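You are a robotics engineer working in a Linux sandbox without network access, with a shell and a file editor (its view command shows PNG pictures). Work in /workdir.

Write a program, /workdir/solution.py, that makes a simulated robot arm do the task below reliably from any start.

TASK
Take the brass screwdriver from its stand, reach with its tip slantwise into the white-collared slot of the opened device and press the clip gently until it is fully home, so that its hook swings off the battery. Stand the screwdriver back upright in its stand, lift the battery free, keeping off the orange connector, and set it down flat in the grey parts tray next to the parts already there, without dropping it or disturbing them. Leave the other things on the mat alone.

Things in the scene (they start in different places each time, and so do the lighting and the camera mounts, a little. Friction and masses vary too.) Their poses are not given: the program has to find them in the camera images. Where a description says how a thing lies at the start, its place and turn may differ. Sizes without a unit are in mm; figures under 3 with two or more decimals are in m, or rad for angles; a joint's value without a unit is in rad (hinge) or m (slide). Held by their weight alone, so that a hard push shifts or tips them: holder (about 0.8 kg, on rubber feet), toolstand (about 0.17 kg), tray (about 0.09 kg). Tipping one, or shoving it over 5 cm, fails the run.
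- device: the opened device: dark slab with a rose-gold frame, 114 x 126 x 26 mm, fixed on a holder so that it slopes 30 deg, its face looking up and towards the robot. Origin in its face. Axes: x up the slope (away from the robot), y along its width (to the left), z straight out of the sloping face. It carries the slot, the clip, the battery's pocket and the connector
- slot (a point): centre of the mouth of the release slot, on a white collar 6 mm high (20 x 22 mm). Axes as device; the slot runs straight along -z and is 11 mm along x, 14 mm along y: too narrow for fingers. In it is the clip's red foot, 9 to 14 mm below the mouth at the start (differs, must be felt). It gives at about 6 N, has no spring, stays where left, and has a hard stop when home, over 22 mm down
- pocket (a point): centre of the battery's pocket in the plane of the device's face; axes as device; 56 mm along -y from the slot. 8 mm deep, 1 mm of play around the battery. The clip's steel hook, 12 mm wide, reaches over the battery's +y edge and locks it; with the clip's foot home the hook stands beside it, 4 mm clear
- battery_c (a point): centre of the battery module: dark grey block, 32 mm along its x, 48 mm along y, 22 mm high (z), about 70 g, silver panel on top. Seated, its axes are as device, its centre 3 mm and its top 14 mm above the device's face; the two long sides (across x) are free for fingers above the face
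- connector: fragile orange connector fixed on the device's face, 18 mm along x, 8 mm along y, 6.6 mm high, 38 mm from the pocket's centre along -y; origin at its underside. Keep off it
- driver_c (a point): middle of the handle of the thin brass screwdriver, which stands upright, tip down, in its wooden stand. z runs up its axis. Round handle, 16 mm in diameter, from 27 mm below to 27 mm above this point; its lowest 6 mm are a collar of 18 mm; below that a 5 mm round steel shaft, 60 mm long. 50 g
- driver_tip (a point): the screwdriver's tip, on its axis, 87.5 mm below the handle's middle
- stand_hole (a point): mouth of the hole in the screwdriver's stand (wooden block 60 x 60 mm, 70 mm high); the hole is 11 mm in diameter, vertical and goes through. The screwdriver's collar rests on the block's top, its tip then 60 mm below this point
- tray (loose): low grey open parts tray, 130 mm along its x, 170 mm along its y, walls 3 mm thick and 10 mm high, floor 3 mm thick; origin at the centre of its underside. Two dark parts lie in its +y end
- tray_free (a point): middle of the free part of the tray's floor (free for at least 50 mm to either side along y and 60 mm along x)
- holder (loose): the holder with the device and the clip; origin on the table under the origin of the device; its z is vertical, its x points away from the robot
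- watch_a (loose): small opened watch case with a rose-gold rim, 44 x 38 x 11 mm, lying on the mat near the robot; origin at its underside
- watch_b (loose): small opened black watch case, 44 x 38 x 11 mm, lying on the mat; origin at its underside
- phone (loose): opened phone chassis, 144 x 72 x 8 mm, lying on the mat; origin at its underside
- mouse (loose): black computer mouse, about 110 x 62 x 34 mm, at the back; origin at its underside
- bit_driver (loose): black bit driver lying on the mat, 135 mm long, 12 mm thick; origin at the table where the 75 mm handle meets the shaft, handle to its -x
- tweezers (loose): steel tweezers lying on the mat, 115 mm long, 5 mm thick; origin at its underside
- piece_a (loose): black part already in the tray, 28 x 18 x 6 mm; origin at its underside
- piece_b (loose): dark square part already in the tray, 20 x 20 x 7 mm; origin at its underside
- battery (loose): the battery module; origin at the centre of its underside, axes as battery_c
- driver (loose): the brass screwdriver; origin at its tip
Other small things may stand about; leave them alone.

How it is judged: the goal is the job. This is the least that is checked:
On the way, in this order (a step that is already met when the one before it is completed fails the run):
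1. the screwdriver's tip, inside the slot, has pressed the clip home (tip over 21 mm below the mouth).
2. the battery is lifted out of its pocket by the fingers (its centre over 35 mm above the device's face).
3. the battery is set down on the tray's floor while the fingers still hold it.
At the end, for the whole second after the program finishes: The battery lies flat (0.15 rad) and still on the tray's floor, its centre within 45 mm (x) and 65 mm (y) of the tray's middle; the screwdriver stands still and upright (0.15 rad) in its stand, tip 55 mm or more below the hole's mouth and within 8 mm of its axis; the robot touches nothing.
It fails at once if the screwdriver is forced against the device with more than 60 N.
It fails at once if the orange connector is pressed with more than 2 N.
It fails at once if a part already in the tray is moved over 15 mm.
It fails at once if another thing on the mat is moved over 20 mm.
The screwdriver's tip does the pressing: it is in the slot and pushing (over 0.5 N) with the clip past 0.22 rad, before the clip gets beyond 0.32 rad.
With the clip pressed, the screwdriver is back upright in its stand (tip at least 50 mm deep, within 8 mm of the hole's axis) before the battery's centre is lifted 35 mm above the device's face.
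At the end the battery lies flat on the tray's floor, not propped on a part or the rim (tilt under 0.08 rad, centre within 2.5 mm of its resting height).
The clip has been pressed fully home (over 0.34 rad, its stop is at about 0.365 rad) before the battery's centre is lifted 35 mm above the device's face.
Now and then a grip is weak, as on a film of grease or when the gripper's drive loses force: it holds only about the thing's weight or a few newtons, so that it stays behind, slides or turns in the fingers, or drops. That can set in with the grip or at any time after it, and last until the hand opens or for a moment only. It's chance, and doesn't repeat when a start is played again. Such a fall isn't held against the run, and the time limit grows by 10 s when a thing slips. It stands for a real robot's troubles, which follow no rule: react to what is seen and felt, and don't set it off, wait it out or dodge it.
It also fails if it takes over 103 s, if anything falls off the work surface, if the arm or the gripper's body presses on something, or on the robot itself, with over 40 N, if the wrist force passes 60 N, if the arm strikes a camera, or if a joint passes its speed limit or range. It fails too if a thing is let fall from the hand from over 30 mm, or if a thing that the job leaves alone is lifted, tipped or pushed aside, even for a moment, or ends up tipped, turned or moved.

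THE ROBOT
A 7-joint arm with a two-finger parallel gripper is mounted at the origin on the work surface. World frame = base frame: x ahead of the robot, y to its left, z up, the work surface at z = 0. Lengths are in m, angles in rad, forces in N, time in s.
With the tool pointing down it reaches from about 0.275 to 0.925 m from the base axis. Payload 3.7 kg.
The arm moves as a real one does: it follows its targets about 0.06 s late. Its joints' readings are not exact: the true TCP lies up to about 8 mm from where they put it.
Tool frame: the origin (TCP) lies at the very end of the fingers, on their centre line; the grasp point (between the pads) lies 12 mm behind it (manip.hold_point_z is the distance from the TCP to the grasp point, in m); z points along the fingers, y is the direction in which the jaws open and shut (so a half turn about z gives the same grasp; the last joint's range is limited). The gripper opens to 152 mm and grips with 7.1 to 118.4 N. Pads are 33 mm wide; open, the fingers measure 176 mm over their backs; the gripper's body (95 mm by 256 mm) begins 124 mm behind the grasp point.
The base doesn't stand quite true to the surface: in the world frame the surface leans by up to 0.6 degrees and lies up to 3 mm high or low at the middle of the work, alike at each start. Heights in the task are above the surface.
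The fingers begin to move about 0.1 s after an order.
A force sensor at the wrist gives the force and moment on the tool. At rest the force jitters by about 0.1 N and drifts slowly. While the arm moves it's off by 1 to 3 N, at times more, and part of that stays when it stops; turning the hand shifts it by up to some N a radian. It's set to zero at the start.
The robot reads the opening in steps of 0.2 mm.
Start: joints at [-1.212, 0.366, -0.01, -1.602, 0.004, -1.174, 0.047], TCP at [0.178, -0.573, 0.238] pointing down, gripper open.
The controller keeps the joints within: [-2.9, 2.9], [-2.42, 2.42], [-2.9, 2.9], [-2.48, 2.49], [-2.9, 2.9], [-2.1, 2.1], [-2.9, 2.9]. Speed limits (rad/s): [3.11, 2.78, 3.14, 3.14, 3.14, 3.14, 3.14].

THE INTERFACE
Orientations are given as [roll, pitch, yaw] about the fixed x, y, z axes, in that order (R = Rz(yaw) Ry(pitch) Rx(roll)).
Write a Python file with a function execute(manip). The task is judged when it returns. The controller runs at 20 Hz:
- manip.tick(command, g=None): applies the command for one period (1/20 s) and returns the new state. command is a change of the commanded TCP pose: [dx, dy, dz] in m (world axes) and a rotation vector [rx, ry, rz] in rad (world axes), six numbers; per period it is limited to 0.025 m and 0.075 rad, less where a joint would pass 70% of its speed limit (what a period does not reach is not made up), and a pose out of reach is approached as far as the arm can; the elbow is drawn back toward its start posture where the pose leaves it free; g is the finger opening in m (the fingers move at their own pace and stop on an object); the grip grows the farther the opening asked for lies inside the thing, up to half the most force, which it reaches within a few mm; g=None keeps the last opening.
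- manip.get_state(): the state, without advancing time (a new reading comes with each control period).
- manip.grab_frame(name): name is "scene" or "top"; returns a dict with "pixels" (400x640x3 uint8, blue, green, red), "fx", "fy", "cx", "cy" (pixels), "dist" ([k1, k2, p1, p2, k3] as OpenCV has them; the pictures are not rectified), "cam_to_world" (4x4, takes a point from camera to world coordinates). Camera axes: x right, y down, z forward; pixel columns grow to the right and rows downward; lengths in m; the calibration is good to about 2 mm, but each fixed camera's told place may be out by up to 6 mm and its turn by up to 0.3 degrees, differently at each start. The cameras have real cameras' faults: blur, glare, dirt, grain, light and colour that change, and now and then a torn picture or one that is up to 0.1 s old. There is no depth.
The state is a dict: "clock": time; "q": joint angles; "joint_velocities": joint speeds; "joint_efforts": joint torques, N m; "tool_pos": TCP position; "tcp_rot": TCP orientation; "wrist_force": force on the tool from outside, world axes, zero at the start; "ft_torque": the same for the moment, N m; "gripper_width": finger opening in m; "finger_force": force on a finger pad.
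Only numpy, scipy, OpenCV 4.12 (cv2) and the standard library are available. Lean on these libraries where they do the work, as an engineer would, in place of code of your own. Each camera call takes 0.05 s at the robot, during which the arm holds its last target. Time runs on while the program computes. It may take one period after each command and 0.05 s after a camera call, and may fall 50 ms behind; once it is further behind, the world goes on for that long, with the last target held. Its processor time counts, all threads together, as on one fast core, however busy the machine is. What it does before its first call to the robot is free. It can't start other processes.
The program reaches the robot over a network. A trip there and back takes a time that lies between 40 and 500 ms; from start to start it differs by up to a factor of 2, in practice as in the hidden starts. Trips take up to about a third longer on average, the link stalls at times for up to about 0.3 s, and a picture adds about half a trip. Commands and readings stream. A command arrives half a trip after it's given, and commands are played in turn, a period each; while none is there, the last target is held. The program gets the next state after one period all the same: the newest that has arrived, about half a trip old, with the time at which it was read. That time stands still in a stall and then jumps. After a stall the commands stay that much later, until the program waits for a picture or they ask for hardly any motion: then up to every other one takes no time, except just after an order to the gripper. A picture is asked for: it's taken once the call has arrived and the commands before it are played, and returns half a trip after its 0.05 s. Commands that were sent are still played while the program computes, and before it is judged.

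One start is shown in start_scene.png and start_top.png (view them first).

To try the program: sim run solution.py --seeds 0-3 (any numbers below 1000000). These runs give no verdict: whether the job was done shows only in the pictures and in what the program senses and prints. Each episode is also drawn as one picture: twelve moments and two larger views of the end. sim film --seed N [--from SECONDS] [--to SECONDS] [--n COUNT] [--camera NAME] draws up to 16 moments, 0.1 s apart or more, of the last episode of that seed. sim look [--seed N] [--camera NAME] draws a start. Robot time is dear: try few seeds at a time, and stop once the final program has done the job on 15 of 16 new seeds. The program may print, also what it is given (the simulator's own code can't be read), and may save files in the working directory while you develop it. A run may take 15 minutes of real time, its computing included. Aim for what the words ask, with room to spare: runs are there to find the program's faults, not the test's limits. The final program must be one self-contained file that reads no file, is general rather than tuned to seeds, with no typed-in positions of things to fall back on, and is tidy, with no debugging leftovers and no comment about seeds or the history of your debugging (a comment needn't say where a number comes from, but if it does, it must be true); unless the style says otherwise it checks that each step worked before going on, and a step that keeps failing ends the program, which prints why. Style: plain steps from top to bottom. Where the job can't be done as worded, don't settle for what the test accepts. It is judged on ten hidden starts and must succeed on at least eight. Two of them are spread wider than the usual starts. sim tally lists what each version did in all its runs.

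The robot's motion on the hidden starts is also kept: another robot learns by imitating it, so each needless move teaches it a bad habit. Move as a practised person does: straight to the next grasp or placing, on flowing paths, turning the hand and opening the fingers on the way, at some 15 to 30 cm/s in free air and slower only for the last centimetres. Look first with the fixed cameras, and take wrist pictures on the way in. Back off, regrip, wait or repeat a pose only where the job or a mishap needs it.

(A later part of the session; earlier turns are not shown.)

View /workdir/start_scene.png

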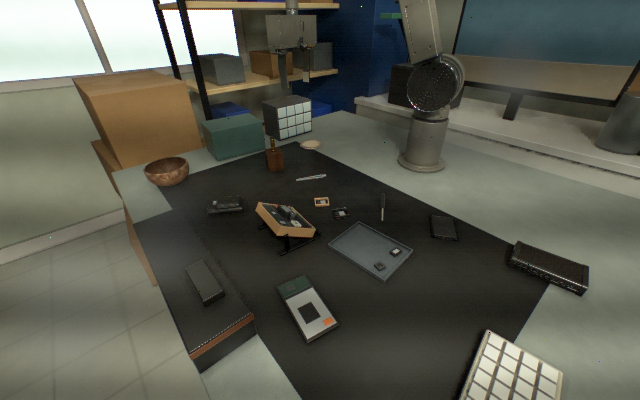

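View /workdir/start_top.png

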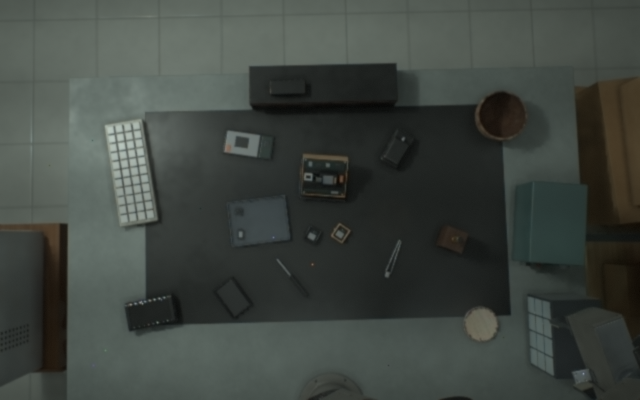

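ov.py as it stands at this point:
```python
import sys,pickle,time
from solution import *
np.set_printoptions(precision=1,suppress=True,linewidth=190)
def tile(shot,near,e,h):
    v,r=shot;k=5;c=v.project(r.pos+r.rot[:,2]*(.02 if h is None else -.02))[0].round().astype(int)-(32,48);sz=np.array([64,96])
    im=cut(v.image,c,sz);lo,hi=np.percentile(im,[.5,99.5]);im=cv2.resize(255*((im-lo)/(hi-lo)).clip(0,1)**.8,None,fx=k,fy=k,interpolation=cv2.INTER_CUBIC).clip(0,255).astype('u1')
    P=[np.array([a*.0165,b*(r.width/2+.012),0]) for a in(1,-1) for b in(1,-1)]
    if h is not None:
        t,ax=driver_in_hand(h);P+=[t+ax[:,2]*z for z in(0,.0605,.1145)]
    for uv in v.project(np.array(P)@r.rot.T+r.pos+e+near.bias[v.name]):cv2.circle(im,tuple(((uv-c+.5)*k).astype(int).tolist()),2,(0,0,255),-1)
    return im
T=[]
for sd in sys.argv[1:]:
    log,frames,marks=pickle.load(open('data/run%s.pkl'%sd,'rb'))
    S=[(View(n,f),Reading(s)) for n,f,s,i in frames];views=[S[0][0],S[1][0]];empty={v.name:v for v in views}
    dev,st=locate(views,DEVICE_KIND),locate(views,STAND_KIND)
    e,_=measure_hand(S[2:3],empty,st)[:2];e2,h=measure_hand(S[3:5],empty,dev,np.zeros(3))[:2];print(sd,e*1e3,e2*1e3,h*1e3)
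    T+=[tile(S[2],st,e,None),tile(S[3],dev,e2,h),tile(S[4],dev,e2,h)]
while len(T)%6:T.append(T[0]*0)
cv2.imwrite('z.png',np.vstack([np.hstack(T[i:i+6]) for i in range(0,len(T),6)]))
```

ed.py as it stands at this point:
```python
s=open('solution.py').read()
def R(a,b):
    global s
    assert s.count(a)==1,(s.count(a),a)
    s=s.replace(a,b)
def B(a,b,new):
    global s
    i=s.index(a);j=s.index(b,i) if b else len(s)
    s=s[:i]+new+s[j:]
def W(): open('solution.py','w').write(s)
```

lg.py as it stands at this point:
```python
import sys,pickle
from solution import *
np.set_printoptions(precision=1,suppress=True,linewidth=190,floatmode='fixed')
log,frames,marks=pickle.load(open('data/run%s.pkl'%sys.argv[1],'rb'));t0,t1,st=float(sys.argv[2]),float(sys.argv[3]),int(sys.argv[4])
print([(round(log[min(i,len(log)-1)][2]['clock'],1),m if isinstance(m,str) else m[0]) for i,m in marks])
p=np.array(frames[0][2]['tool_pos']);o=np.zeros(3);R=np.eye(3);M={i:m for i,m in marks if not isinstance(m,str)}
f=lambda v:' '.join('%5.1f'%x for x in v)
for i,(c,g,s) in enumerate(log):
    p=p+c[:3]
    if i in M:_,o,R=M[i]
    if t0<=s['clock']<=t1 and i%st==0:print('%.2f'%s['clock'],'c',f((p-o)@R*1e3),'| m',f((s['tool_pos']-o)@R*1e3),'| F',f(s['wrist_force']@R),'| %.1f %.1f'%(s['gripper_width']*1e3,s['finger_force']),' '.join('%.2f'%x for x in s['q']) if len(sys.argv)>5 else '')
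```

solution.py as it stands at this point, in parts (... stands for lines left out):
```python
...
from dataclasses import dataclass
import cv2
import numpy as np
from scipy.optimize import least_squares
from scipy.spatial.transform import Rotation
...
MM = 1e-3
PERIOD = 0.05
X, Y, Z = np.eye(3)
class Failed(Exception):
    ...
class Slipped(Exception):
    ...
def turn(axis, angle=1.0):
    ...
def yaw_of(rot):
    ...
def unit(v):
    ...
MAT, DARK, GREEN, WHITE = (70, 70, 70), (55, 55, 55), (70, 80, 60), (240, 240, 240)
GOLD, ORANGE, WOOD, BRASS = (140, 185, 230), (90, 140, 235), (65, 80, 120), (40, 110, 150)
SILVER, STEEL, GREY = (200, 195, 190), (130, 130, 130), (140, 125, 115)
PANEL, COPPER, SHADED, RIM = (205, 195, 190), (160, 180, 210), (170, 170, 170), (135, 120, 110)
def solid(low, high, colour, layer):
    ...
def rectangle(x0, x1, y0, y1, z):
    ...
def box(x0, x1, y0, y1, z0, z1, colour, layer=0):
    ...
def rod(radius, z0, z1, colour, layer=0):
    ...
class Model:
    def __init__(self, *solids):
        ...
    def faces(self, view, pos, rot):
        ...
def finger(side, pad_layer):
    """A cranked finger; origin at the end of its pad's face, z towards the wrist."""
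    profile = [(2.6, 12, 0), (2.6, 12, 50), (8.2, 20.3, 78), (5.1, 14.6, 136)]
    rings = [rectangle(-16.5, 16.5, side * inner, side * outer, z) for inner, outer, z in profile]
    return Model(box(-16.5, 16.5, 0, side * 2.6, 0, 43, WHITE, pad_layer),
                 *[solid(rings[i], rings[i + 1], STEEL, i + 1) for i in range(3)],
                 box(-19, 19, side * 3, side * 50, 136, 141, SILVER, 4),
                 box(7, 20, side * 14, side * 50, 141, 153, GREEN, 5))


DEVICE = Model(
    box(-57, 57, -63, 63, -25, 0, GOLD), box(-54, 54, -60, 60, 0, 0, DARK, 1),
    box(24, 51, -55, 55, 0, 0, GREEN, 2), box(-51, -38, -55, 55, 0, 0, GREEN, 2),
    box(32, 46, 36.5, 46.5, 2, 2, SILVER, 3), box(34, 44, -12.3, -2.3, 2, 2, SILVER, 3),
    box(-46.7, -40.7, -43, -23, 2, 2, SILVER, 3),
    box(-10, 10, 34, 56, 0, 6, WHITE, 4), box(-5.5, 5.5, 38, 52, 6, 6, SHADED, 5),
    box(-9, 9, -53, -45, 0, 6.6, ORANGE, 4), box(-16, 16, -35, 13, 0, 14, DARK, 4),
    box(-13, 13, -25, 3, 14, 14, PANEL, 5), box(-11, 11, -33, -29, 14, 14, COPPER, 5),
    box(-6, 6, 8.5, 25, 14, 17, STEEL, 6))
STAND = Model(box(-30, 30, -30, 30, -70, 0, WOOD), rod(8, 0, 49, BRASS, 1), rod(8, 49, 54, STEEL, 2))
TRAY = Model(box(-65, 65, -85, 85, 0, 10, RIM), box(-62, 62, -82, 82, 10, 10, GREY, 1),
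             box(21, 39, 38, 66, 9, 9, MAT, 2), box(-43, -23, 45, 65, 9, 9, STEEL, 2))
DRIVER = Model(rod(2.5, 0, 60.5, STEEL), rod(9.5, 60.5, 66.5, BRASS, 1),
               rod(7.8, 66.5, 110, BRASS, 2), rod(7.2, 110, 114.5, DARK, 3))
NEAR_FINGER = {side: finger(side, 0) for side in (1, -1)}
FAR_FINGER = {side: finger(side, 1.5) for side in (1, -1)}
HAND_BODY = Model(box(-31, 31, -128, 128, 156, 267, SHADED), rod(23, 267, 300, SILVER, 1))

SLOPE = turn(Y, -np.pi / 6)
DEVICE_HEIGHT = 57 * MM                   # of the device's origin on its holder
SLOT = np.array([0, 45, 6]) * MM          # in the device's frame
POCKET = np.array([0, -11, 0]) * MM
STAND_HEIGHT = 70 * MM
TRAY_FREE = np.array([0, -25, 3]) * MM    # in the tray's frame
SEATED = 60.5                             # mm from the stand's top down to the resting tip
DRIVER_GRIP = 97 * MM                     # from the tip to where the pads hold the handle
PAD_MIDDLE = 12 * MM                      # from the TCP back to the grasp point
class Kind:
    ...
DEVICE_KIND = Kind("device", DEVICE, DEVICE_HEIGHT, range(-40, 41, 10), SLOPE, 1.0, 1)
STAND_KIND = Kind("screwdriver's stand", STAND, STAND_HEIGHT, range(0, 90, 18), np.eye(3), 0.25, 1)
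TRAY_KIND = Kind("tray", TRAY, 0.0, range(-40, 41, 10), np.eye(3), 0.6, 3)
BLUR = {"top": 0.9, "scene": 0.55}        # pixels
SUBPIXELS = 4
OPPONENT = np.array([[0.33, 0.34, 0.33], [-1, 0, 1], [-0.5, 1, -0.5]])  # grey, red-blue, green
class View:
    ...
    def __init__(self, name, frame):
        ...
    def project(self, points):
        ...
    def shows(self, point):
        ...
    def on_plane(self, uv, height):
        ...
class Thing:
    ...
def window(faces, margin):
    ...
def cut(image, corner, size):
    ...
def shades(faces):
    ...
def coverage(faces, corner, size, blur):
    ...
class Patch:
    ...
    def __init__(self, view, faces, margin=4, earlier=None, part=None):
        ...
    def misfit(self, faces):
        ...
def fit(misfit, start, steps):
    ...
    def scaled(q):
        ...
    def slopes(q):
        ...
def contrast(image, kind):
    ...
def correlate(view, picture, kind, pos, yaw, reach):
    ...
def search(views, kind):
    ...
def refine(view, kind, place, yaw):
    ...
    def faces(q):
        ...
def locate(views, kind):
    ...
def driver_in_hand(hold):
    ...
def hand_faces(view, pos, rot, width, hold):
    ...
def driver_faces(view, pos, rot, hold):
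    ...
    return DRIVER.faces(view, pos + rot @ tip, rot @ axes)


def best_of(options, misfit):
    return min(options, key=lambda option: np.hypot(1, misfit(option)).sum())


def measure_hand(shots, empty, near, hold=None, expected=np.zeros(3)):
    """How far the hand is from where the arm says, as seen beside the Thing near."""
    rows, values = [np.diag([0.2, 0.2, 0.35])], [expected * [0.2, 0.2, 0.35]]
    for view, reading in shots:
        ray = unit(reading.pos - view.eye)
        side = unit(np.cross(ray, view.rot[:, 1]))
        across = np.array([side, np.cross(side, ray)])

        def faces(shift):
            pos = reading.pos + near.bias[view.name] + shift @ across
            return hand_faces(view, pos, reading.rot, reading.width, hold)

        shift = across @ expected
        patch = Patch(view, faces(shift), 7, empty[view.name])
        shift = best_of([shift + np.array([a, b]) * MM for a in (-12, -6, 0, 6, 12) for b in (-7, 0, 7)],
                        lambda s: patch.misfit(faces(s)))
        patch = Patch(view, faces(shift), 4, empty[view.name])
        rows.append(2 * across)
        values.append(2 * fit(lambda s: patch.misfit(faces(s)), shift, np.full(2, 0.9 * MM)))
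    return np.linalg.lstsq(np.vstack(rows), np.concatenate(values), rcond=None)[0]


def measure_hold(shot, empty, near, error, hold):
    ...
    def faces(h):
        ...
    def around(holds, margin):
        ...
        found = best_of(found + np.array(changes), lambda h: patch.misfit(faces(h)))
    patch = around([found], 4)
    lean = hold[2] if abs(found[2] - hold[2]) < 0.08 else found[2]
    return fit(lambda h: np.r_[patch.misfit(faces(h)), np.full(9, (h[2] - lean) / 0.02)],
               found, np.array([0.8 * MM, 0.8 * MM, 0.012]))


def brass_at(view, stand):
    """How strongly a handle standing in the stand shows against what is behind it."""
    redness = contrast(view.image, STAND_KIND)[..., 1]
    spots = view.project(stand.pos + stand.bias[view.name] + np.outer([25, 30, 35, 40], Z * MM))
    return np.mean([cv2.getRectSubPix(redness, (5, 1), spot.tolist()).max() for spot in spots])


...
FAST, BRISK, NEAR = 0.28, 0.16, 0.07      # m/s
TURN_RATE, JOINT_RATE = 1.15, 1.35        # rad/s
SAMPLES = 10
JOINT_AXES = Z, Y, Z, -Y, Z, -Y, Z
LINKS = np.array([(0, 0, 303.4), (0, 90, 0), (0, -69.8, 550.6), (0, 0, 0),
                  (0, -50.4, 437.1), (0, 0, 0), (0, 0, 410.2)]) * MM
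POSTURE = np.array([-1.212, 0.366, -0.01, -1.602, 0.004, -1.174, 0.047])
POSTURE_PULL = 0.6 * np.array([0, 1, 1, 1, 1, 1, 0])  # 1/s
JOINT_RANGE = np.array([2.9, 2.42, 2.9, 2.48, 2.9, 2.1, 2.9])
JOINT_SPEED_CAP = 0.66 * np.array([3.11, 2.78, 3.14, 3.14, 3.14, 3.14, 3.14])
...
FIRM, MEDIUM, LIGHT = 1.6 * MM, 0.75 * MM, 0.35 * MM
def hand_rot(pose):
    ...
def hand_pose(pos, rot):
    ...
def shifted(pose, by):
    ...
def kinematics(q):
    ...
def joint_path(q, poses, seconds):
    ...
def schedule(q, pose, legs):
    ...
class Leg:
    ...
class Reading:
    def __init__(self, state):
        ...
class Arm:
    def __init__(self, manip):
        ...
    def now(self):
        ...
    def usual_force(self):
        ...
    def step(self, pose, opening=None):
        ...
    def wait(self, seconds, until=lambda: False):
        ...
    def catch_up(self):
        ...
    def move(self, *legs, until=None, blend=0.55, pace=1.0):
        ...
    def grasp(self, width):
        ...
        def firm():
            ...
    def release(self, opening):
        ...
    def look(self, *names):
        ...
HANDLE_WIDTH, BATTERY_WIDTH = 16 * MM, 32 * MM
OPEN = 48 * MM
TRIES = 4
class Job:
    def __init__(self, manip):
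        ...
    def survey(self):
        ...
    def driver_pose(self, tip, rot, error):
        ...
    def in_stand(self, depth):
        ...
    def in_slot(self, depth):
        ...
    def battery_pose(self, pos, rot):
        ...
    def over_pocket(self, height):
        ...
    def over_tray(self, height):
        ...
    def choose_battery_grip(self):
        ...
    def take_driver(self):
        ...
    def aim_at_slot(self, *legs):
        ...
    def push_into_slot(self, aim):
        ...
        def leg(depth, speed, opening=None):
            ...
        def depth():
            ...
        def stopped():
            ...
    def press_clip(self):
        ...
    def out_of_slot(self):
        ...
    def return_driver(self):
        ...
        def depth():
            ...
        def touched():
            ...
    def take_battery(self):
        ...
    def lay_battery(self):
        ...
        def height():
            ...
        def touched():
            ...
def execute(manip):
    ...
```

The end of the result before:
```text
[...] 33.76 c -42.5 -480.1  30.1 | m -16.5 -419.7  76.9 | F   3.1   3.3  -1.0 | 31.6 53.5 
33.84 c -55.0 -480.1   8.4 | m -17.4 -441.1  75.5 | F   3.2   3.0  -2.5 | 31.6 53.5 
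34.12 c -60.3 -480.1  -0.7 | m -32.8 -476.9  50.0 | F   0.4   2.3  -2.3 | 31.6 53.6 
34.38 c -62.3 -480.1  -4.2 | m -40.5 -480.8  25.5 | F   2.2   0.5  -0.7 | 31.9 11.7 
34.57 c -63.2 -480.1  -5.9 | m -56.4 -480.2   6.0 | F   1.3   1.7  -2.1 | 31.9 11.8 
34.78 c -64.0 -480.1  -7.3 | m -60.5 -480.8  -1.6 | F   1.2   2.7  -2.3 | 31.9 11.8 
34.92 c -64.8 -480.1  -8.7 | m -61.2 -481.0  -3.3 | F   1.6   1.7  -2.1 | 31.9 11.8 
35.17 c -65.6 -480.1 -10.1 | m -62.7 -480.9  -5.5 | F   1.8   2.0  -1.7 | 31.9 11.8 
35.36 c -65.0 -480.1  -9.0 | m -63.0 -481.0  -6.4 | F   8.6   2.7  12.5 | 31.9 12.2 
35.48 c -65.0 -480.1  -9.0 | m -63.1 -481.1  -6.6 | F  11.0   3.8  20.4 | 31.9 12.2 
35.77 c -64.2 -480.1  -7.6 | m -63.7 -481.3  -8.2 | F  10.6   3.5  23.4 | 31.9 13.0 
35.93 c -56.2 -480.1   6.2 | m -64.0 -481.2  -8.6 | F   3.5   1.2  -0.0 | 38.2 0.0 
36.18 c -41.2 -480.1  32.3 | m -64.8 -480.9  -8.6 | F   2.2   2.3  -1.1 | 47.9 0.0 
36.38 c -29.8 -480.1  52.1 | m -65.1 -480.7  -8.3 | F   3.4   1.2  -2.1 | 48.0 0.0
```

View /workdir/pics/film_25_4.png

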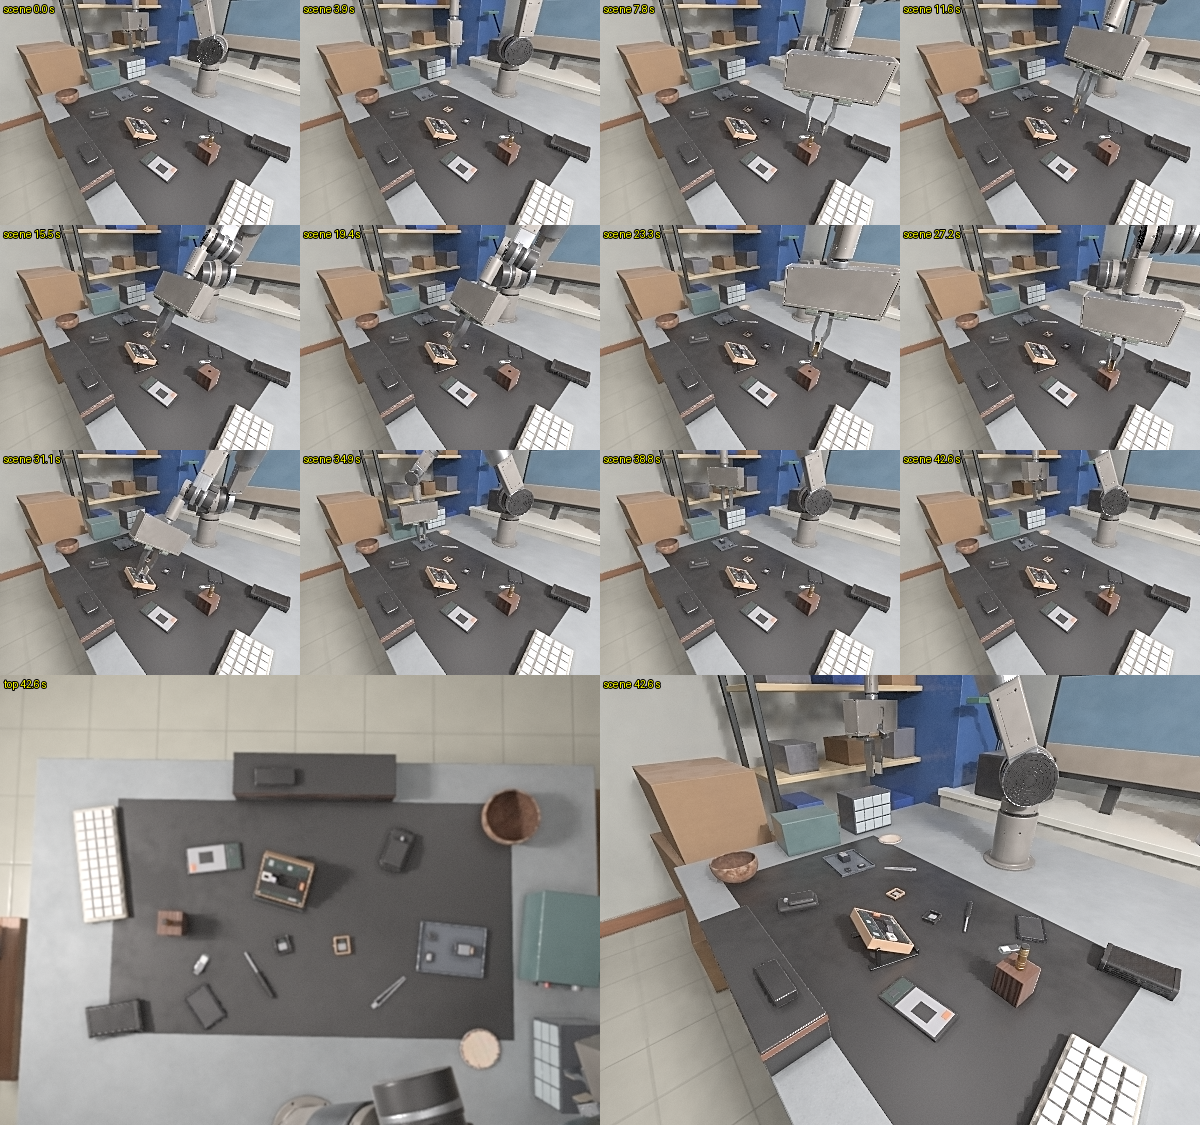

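```bash
cd /workdir; export OPENBLAS_NUM_THREADS=1; cat > ov.py <<'E'
import sys,pickle,time
from solution import *
np.set_printoptions(precision=1,suppress=True,linewidth=190)
def tile(v,centre,sets,r=.07):
    n=int(r*v.K[0,0]/np.linalg.norm(centre-v.eye));sz=np.array([2*n,2*n]);k=480/sz[0];c=v.project(centre)[0].round().astype(int)-n
    im=cut(v.image,c,sz);lo,hi=np.percentile(im,[.5,99.5]);im=cv2.resize(255*((im-lo)/(hi-lo)).clip(0,1)**.8,(480,480),interpolation=cv2.INTER_CUBIC).clip(0,255).astype('u1')
    for P,col in zip(sets,[(0,0,255),(0,255,0)]):
      for uv in v.project(np.array(P)):cv2.circle(im,tuple(((uv-c+.5)*k).astype(int).tolist()),2,col,-1)
    return im
def hp(shot,near,e,h):
    v,r=shot;P=[np.array([a*.0165,b*(r.width/2+.012),0]) for a in(1,-1) for b in(1,-1)]
    if h is not None:t,ax=driver_in_hand(h);P+=[t+ax[:,2]*z for z in(0,.03,.0605,.1145)]
    return np.array(P)@r.rot.T+r.pos+e+near.bias[v.name]
T=[]
for sd in sys.argv[1:]:
    log,frames,marks=pickle.load(open('data/run%s.pkl'%sd,'rb'))
    S=[(View(n,f),Reading(s)) for n,f,s,i in frames];views=[S[0][0],S[1][0]];empty={v.name:v for v in views}
    dev,st=locate(views,DEVICE_KIND),locate(views,STAND_KIND);h0=np.array([0,0,-np.interp(np.linalg.norm(dev.pos[:2]),[.45,.65],[.3,0])])
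    e=measure_hand(S[2:3],empty,st);e2=measure_hand(S[3:5],empty,dev,h0,e);h=measure_hold(S[4],empty,dev,e2,h0)
    dp=lambda n:(np.array([(0,45,6),(10,34,6),(10,56,6),(-10,56,6),(-10,34,6),(57,63,0),(-57,63,0),(-57,63,-25)])*MM)@dev.rot.T+dev.pos+dev.bias[n]
    sp=(np.array([(0,0,0),(0,0,54),(30,30,0),(30,-30,0),(-30,30,0),(-30,-30,0)])*MM)@st.rot.T+st.pos+st.bias['scene']
    T.append(np.hstack([tile(S[2][0],st.pos+.05*Z,[hp(S[2],st,e,None),sp]),tile(S[3][0],dev.pos+dev.rot@(SLOT+.11*Z),[hp(S[3],dev,e2,h),dp('top')],.1),tile(S[4][0],dev.pos+dev.rot@(SLOT+.05*Z),[hp(S[4],dev,e2,h),dp('scene')]),tile(S[5][0],st.pos+.05*Z,[hp(S[5],st,e,h*(0,1,1)),sp])]))
    i,m=[x for x in marks if x[1][0]=='press'][0];F=np.array([s['wrist_force']@m[2][:,2] for _,_,s in log[i:]]);k=np.argmax(F-F[0]>3);print(sd,'first contact',(m[1]-log[i+k][2]['tool_pos'])@m[2][:,2]*1e3)
cv2.imwrite('z.png',np.vstack(T))
E
python3 ov.py 1 2 3 4;  python3 lg.py 2 29.3 31.2 4; python3 lg.py 3 29 31 4
```

View /workdir/z.png

```text
1 first contact 16.088303583492273
2 first contact 12.936737420406379
3 first contact 13.95469940788057
4 first contact 11.960529508624438
[(5.2, 'grasp'), (11.9, 'press'), (22.6, 'seat'), (29.3, 'batt')]
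29.38 c  -0.0   0.0   4.0 | m  -3.1  -1.5   9.3 | F  -1.2   0.5   0.8 | 48.0 0.0 
29.53 c  -0.0   0.0   4.0 | m  -1.2  -0.8   5.6 | F  -0.9   0.8   0.2 | 48.0 0.0 
29.77 c  -0.0   0.0   4.0 | m   0.3  -0.3   3.5 | F  -1.7   0.5   0.7 | 48.0 0.0 
29.93 c  -0.0   0.0   4.0 | m  -0.8  -0.8   2.5 | F  -2.2  -0.3  -0.2 | 40.3 0.0 
30.17 c  -0.0   0.0   4.0 | m  -0.6  -0.8   3.8 | F  -2.7   0.5   0.2 | 31.9 24.5 
30.37 c  -0.0   0.0   4.4 | m  -0.5  -0.7   4.4 | F  -4.6   0.6  -0.6 | 31.6 49.5 
30.56 c  -0.0   0.0   8.5 | m  -0.4  -0.7   4.5 | F  -5.1   0.3  -1.0 | 31.6 49.5 
30.63 c  -0.0   0.0  21.3 | m  -0.1  -0.6   4.5 | F  -5.6   0.2  -0.5 | 31.6 49.5 
30.98 c  -0.3   0.6  47.8 | m   0.3  -0.7   6.0 | F  -4.9  -0.0  -0.5 | 31.6 49.5 
31.18 c  -8.3  15.0  73.5 | m   0.5  -0.5   9.5 | F  -3.4  -0.1  -1.2 | 31.6 49.5 
[(5.1, 'grasp'), (11.3, 'press'), (20.9, 'seat'), (28.2, 'batt')]
29.07 c  -0.0  -0.0   4.1 | m   0.2  -0.5   4.6 | F  -2.0   0.1   2.4 | 31.6 48.3 
29.25 c  -0.0  -0.0   6.9 | m   0.2  -0.5   4.6 | F  -2.6   0.6   3.7 | 31.6 48.3 
29.44 c  -0.0  -0.0  16.3 | m   0.4  -0.5   4.6 | F  -2.7   0.3  -1.2 | 31.6 48.3 
29.68 c  -0.0  -0.0  37.5 | m  -1.6  -0.1   5.8 | F   2.6  -0.3  -2.3 | 31.6 47.8 
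29.89 c   0.2   2.7  63.3 | m  -2.0   1.0  15.5 | F   0.3  -1.4  -2.3 | 31.6 48.2 
30.08 c   1.2  18.4  73.0 | m  -1.2   0.9  36.9 | F  -0.6   1.0  -1.8 | 31.6 48.3 
30.29 c   3.0  44.7  71.5 | m  -2.0   3.2  63.9 | F  -2.1  -2.1   0.4 | 31.6 48.2 
30.48 c   5.3  80.4  68.7 | m  -0.9  22.7  72.9 | F  -2.0  -1.6  -2.0 | 31.6 48.2 
30.70 c   8.6 130.0  64.7 | m   3.9  51.8  72.8 | F  -0.2   0.2   0.0 | 31.6 48.2 
30.88 c  12.3 185.5  60.3 | m   6.8  82.9  70.1 | F   0.7  -1.3  -1.1 | 31.6 48.2
```

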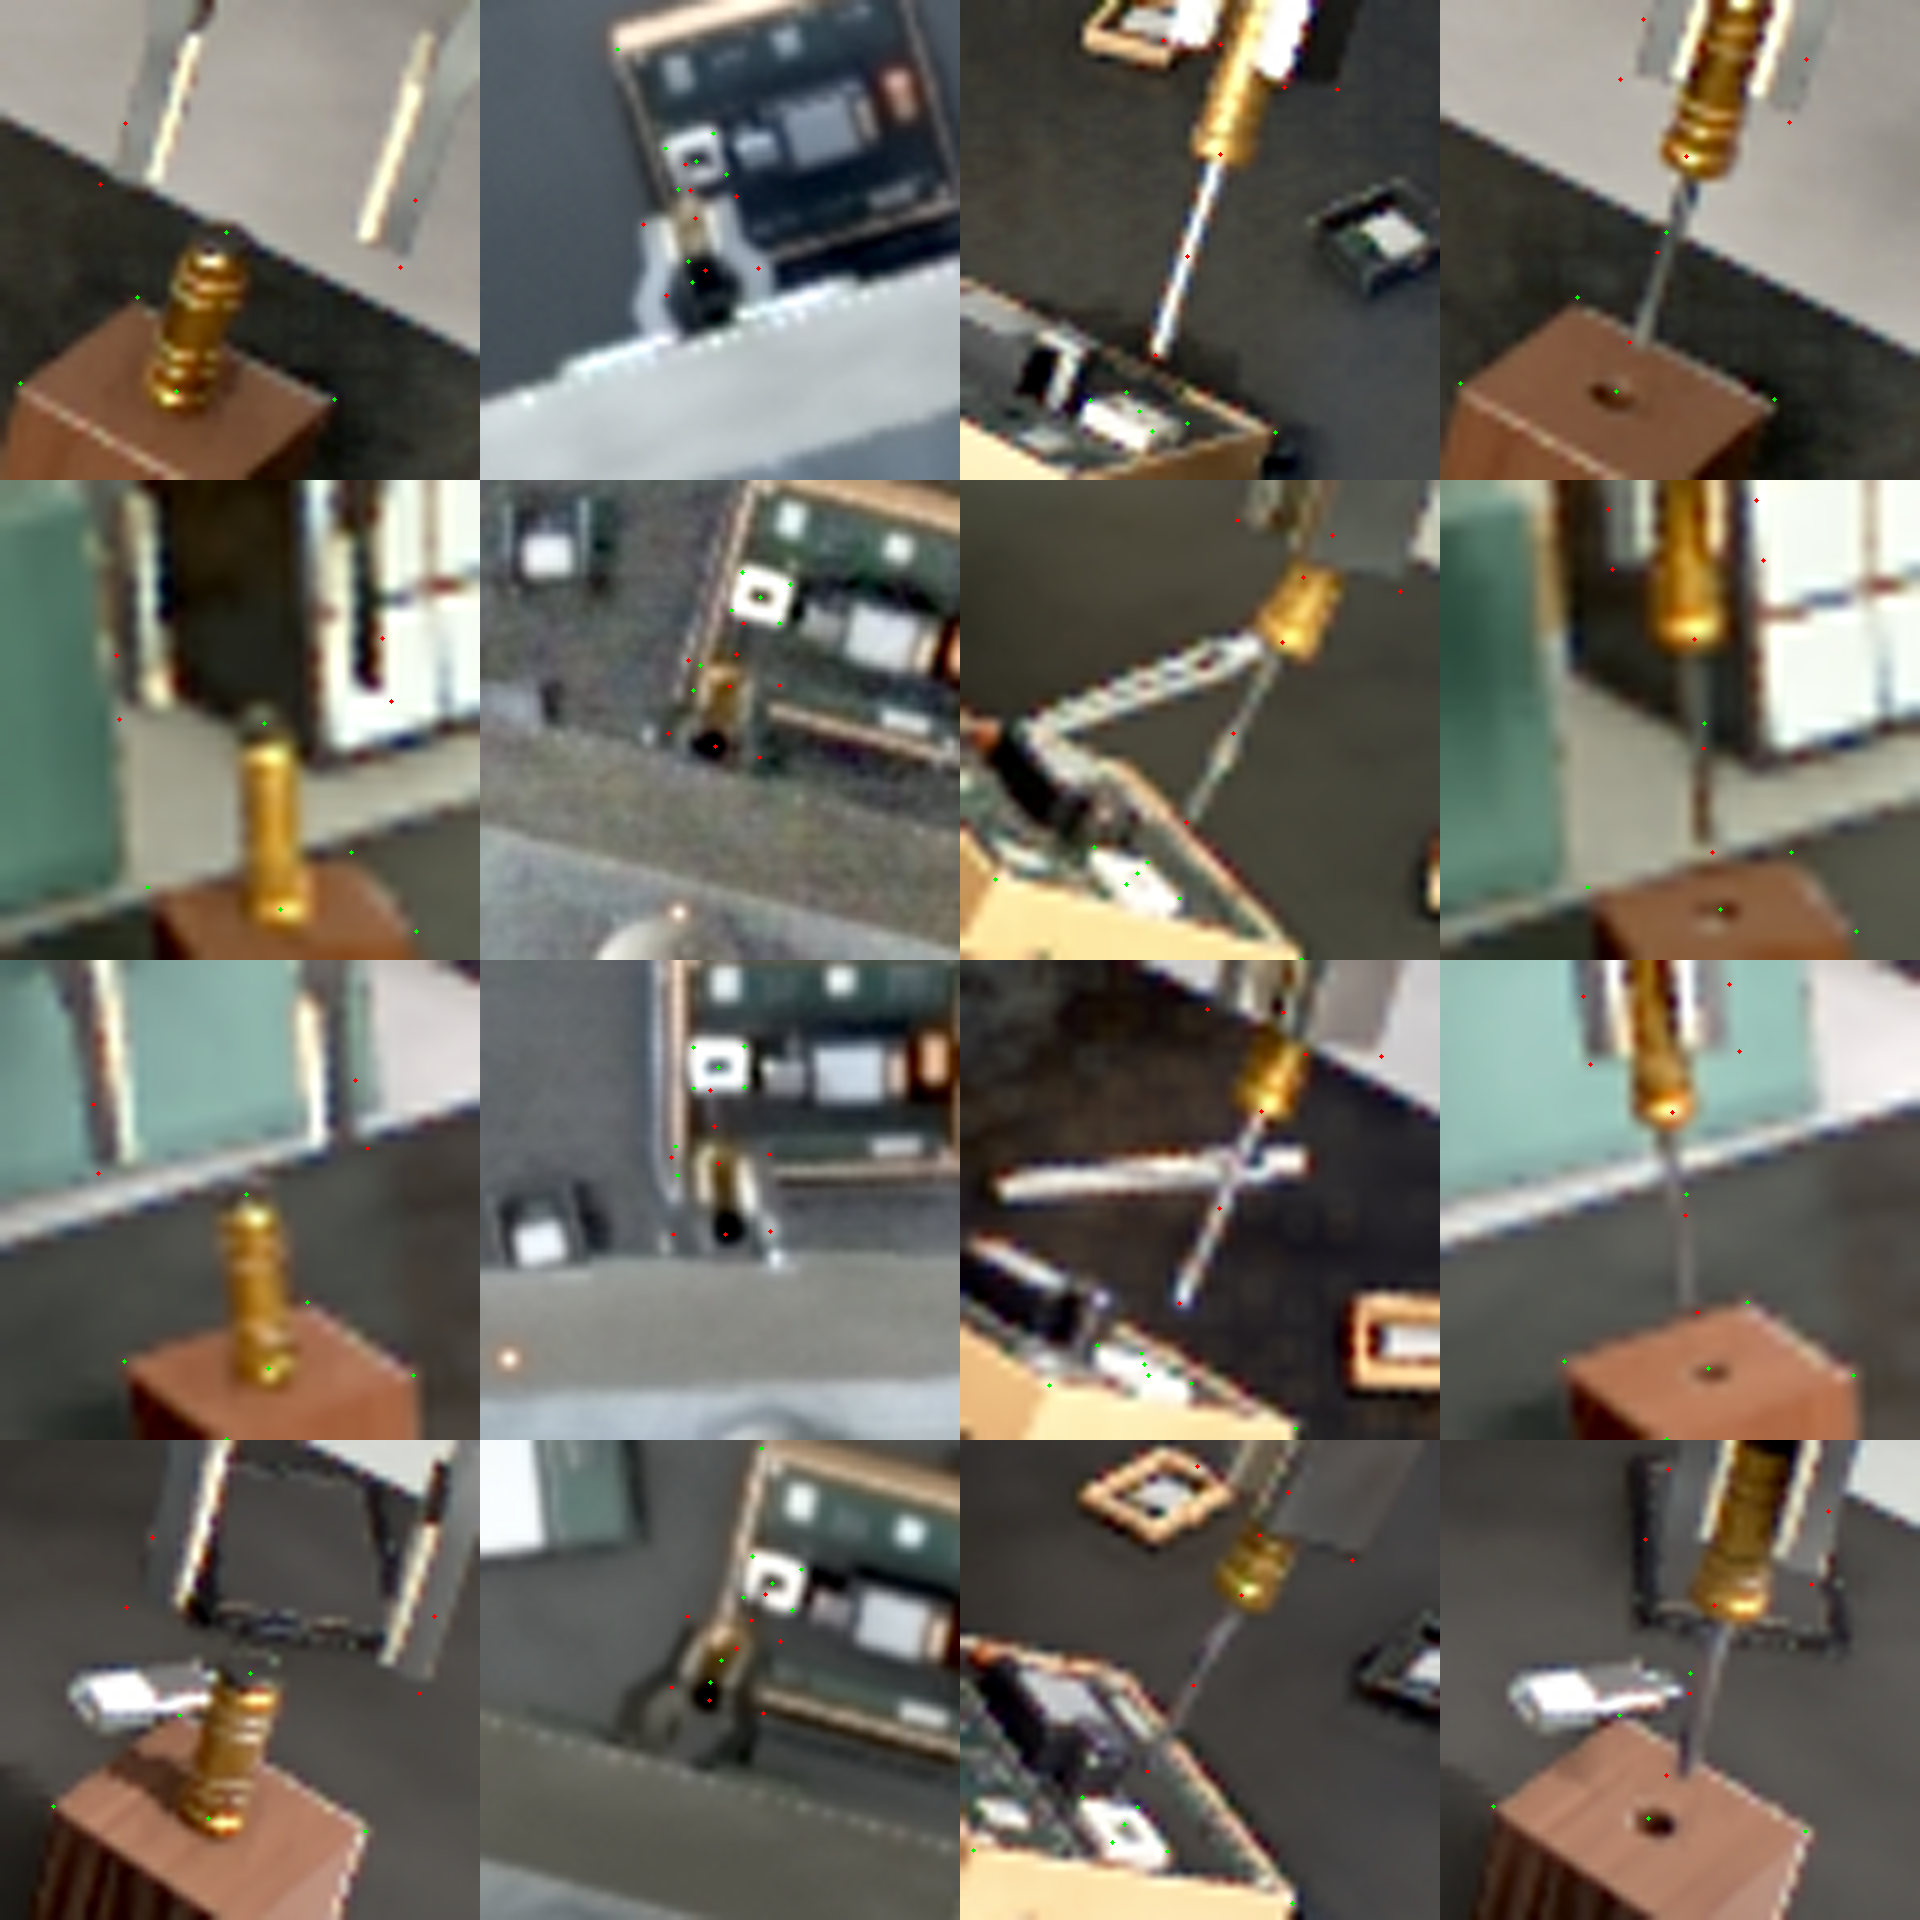

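```bash
cd /workdir; export OPENBLAS_NUM_THREADS=1; python3 - <<'E'
from ed import *
B("def measure_hand","def brass_at",'''def sight_axes(view, point):
    """Two directions across the camera's line of sight to the point, the first of them sideways."""
    ray = unit(point - view.eye)
    side = unit(np.cross(ray, view.rot[:, 1]))
    return np.array([side, np.cross(side, ray)])


def rough_error(shots, empty, near, hold, expected):
    """The hand's error from the outline of the whole gripper, which shows in any light."""
    weights = np.array([0.2, 0.2, 0.35])
    rows, values = [np.diag(weights)], [weights * expected]
    for view, reading in shots:
        across = sight_axes(view, reading.pos)

        def faces(shift):
            pos = reading.pos + near.bias[view.name] + shift @ across
            return hand_faces(view, pos, reading.rot, reading.width, hold)

        shift = across @ expected
        patch = Patch(view, faces(shift), 7, empty[view.name])
        for steps in [(a, 0) for a in (-12, -6, 0, 6, 12)], [(0, a) for a in (-7, 0, 7)]:
            shift = best_of(shift + np.array(steps) * MM, lambda s: patch.misfit(faces(s)))
        rows.append(2 * across)
        values.append(2 * fit(lambda s: patch.misfit(faces(s)), shift, np.full(2, 1.2 * MM)))
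    return np.linalg.lstsq(np.vstack(rows), np.concatenate(values), rcond=None)[0]


def rough_hold(shot, empty, near, error, hold):
    """Search for the screwdriver between the fingers, wherever it may have slid or turned to."""
    view, reading = shot
    pos = reading.pos + near.bias[view.name] + error

    def faces(h):
        return hand_faces(view, pos, reading.rot, reading.width, h)

    leans = np.linspace(-0.66, 0.66, 23)
    holds = [hold] + [hold + (0, -15 * MM, lean) for lean in leans]
    fan = [face for h in holds for face in driver_faces(view, pos, reading.rot, h)]
    patch = Patch(view, faces(hold), 5, empty[view.name], fan)
    for changes in ([(a * MM, 0, 0) for a in range(-15, 16, 3)] + [(0, 0, lean) for lean in leans],
                    [(0, a * MM, 0) for a in range(-24, 25, 3)],
                    [(a * MM, 0, lean) for a in (-6, -3, 0, 3, 6) for lean in (-0.06, 0, 0.06)]):
        hold = best_of(hold + np.array(changes), lambda h: patch.misfit(faces(h)))
    return hold


def measure_hand(shots, empty, near, expected, hold=None, edge_on=False):
    """The hand's true place less its reading, as seen beside the Thing near; and the screwdriver's hold.

    With the pads seen edge on, only the hold's slide can be measured.
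    """
    def faces(shot, q):
        view, reading = shot
        pos = reading.pos + near.bias[view.name] + q[:3]
        return hand_faces(view, pos, reading.rot, reading.width, q[3:] if len(q) > 3 else None)

    def patch_at_tips(shot, q):
        view, reading = shot
        pos = reading.pos + near.bias[view.name] + q[:3]
        jaw = (reading.width / 2 + 6 * MM) * reading.rot[:, 1]
        part = FINGER_END.faces(view, pos + jaw, reading.rot) + FINGER_END.faces(view, pos - jaw, reading.rot)
        part += driver_faces(view, pos, reading.rot, q[3:]) if len(q) > 3 else []
        return Patch(view, faces(shot, q), 4, empty[view.name], part)

    def misfit(q):
        return np.concatenate([patch.misfit(faces(shot, q)) for patch, shot in zip(patches, shots)]
                              + 9 * [(q - likely) / spread])

    q = likely = rough_error(shots, empty, near, hold, expected)
    spread = np.full(3, 2 * MM)
    if hold is not None:
        found = hold if edge_on else rough_hold(shots[-1], empty, near, q, hold)
        q = np.r_[q, found]
        likely = np.r_[q[:5], hold[2] if abs(found[2] - hold[2]) < 0.08 else found[2]]
        spread = np.r_[spread, (0.1 * MM, 20 * MM, 0.001) if edge_on else (8 * MM, 8 * MM, 0.02)]
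    patches = [patch_at_tips(shot, q) for shot in shots]
    if len(shots) == 1:
        sideways = np.r_[sight_axes(shots[0][0], shots[0][1].pos)[0], np.zeros(len(q) - 3)]
        q = best_of([q + a * MM * sideways for a in range(-6, 7, 2)], misfit)
    if edge_on:
        q = best_of([q + (0, 0, 0, 0, a * MM, 0) for a in range(-24, 25, 3)], misfit)
    q = fit(misfit, q, np.array([0.8 * MM] * 5 + [0.012])[:len(q)])
    return q[:3], q[3:]


def centre_on_handle(view, stand):
    """Set the camera's sideways bias at the stand by the handle, which shadows blur less than the block."""
    side, pos = sight_axes(view, stand.pos)[0], stand.pos + stand.bias[view.name]
    patch = Patch(view, STAND.faces(view, pos, stand.rot), 3, part=HANDLE_FOOT.faces(view, pos, stand.rot))
    shift = fit(lambda s: patch.misfit(STAND.faces(view, pos + s * side, stand.rot)), np.zeros(1), np.array([MM]))
    print('DBG handle', shift * 1e3)
    stand.bias[view.name] += 0.7 * np.clip(shift, -2.5 * MM, 2.5 * MM) * side


''')
R("rod(8, 0, 49, BRASS, 1), rod(8, 49, 54, STEEL, 2))","rod(9.5, 0, 6, BRASS, 1),\n              rod(7.8, 6, 49.5, BRASS, 2), rod(7.2, 49.5, 54, MAT, 3))\nHANDLE_FOOT = Model(rod(8, 0, 30, BRASS))")
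R("HAND_BODY = ","FINGER_END = Model(box(-16.5, 16.5, -6, 6, 0, 55, STEEL))\nHAND_BODY = ")
W()
t=open('ov.py').read()
t=t.replace("e=measure_hand(S[2:3],empty,st);e2=measure_hand(S[3:5],empty,dev,h0,e);h=measure_hold(S[4],empty,dev,e2,h0)","""centre_on_handle(views[1],st);e,_=measure_hand(S[2:3],empty,st,np.zeros(3));e2,h=measure_hand(S[3:5],empty,dev,e,h0);U=turn(Z,yaw_of(S[2][1].rot));eb=e-h[0]*U[:,0]
    e3,h3=measure_hand(S[5:6],empty,st,eb,h,True);print(sd,'es',e@U*1e3,'rough',rough_error(S[2:3],empty,st,None,np.zeros(3))@U*1e3,'ed',e2@dev.rot*1e3,'rough',rough_error(S[3:5],empty,dev,h0,e)@dev.rot*1e3,'h',(h-h0)*1e3,'back',(e3-eb)@U*1e3,(h3-h)*1e3)""").replace("hp(S[5],st,e,h*(0,1,1))","hp(S[5],st,e3,h3)")
open('ov.py','w').write(t)
E
python3 ov.py 1 2 3 4
```

View /workdir/z.png

```text
DBG handle [0.6]
1 es [2.6 7.1 2.7] rough [ 2.6  7.  -1.5] ed [ 5.8 10.1 -0.2] rough [ 5.2  9.  -2. ] h [  2.4  -3.2 -12.2] back [ 4.1  1.7 -0.9] [ 0.   0.8 -0. ]
1 first contact 16.088303583492273
DBG handle [-0.9]
2 es [ 4.  -3.2 -1.1] rough [ 5.1 -2.5 -4.6] ed [ 3.3 11.2 -0.5] rough [ 2.5  9.5 -2.4] h [-5.5 -4.6 -3.7] back [ 0.9 -0.7  0.8] [ 0.  -2.5 -0. ]
2 first contact 12.936737420406379
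DBG handle [-0.2]
3 es [-1.3 -2.8  2.2] rough [-0.4 -1.7  0.3] ed [1.2 0.8 1.1] rough [ 1.7  1.5 -0.8] h [-1.9 -2.6  8.2] back [-0.5 -0.1 -0.3] [ 0.   0.5 -0. ]
3 first contact 13.95469940788057
DBG handle [0.2]
4 es [-6.6  5.7  5.5] rough [-3.8  4.7  1.6] ed [-4.1 -3.8  3.7] rough [-2.4 -5.   3.3] h [-3.9 -2.9 17.9] back [1.1 0.7 1.8] [-0.  -1.9 -0. ]
4 first contact 11.960529508624438
```

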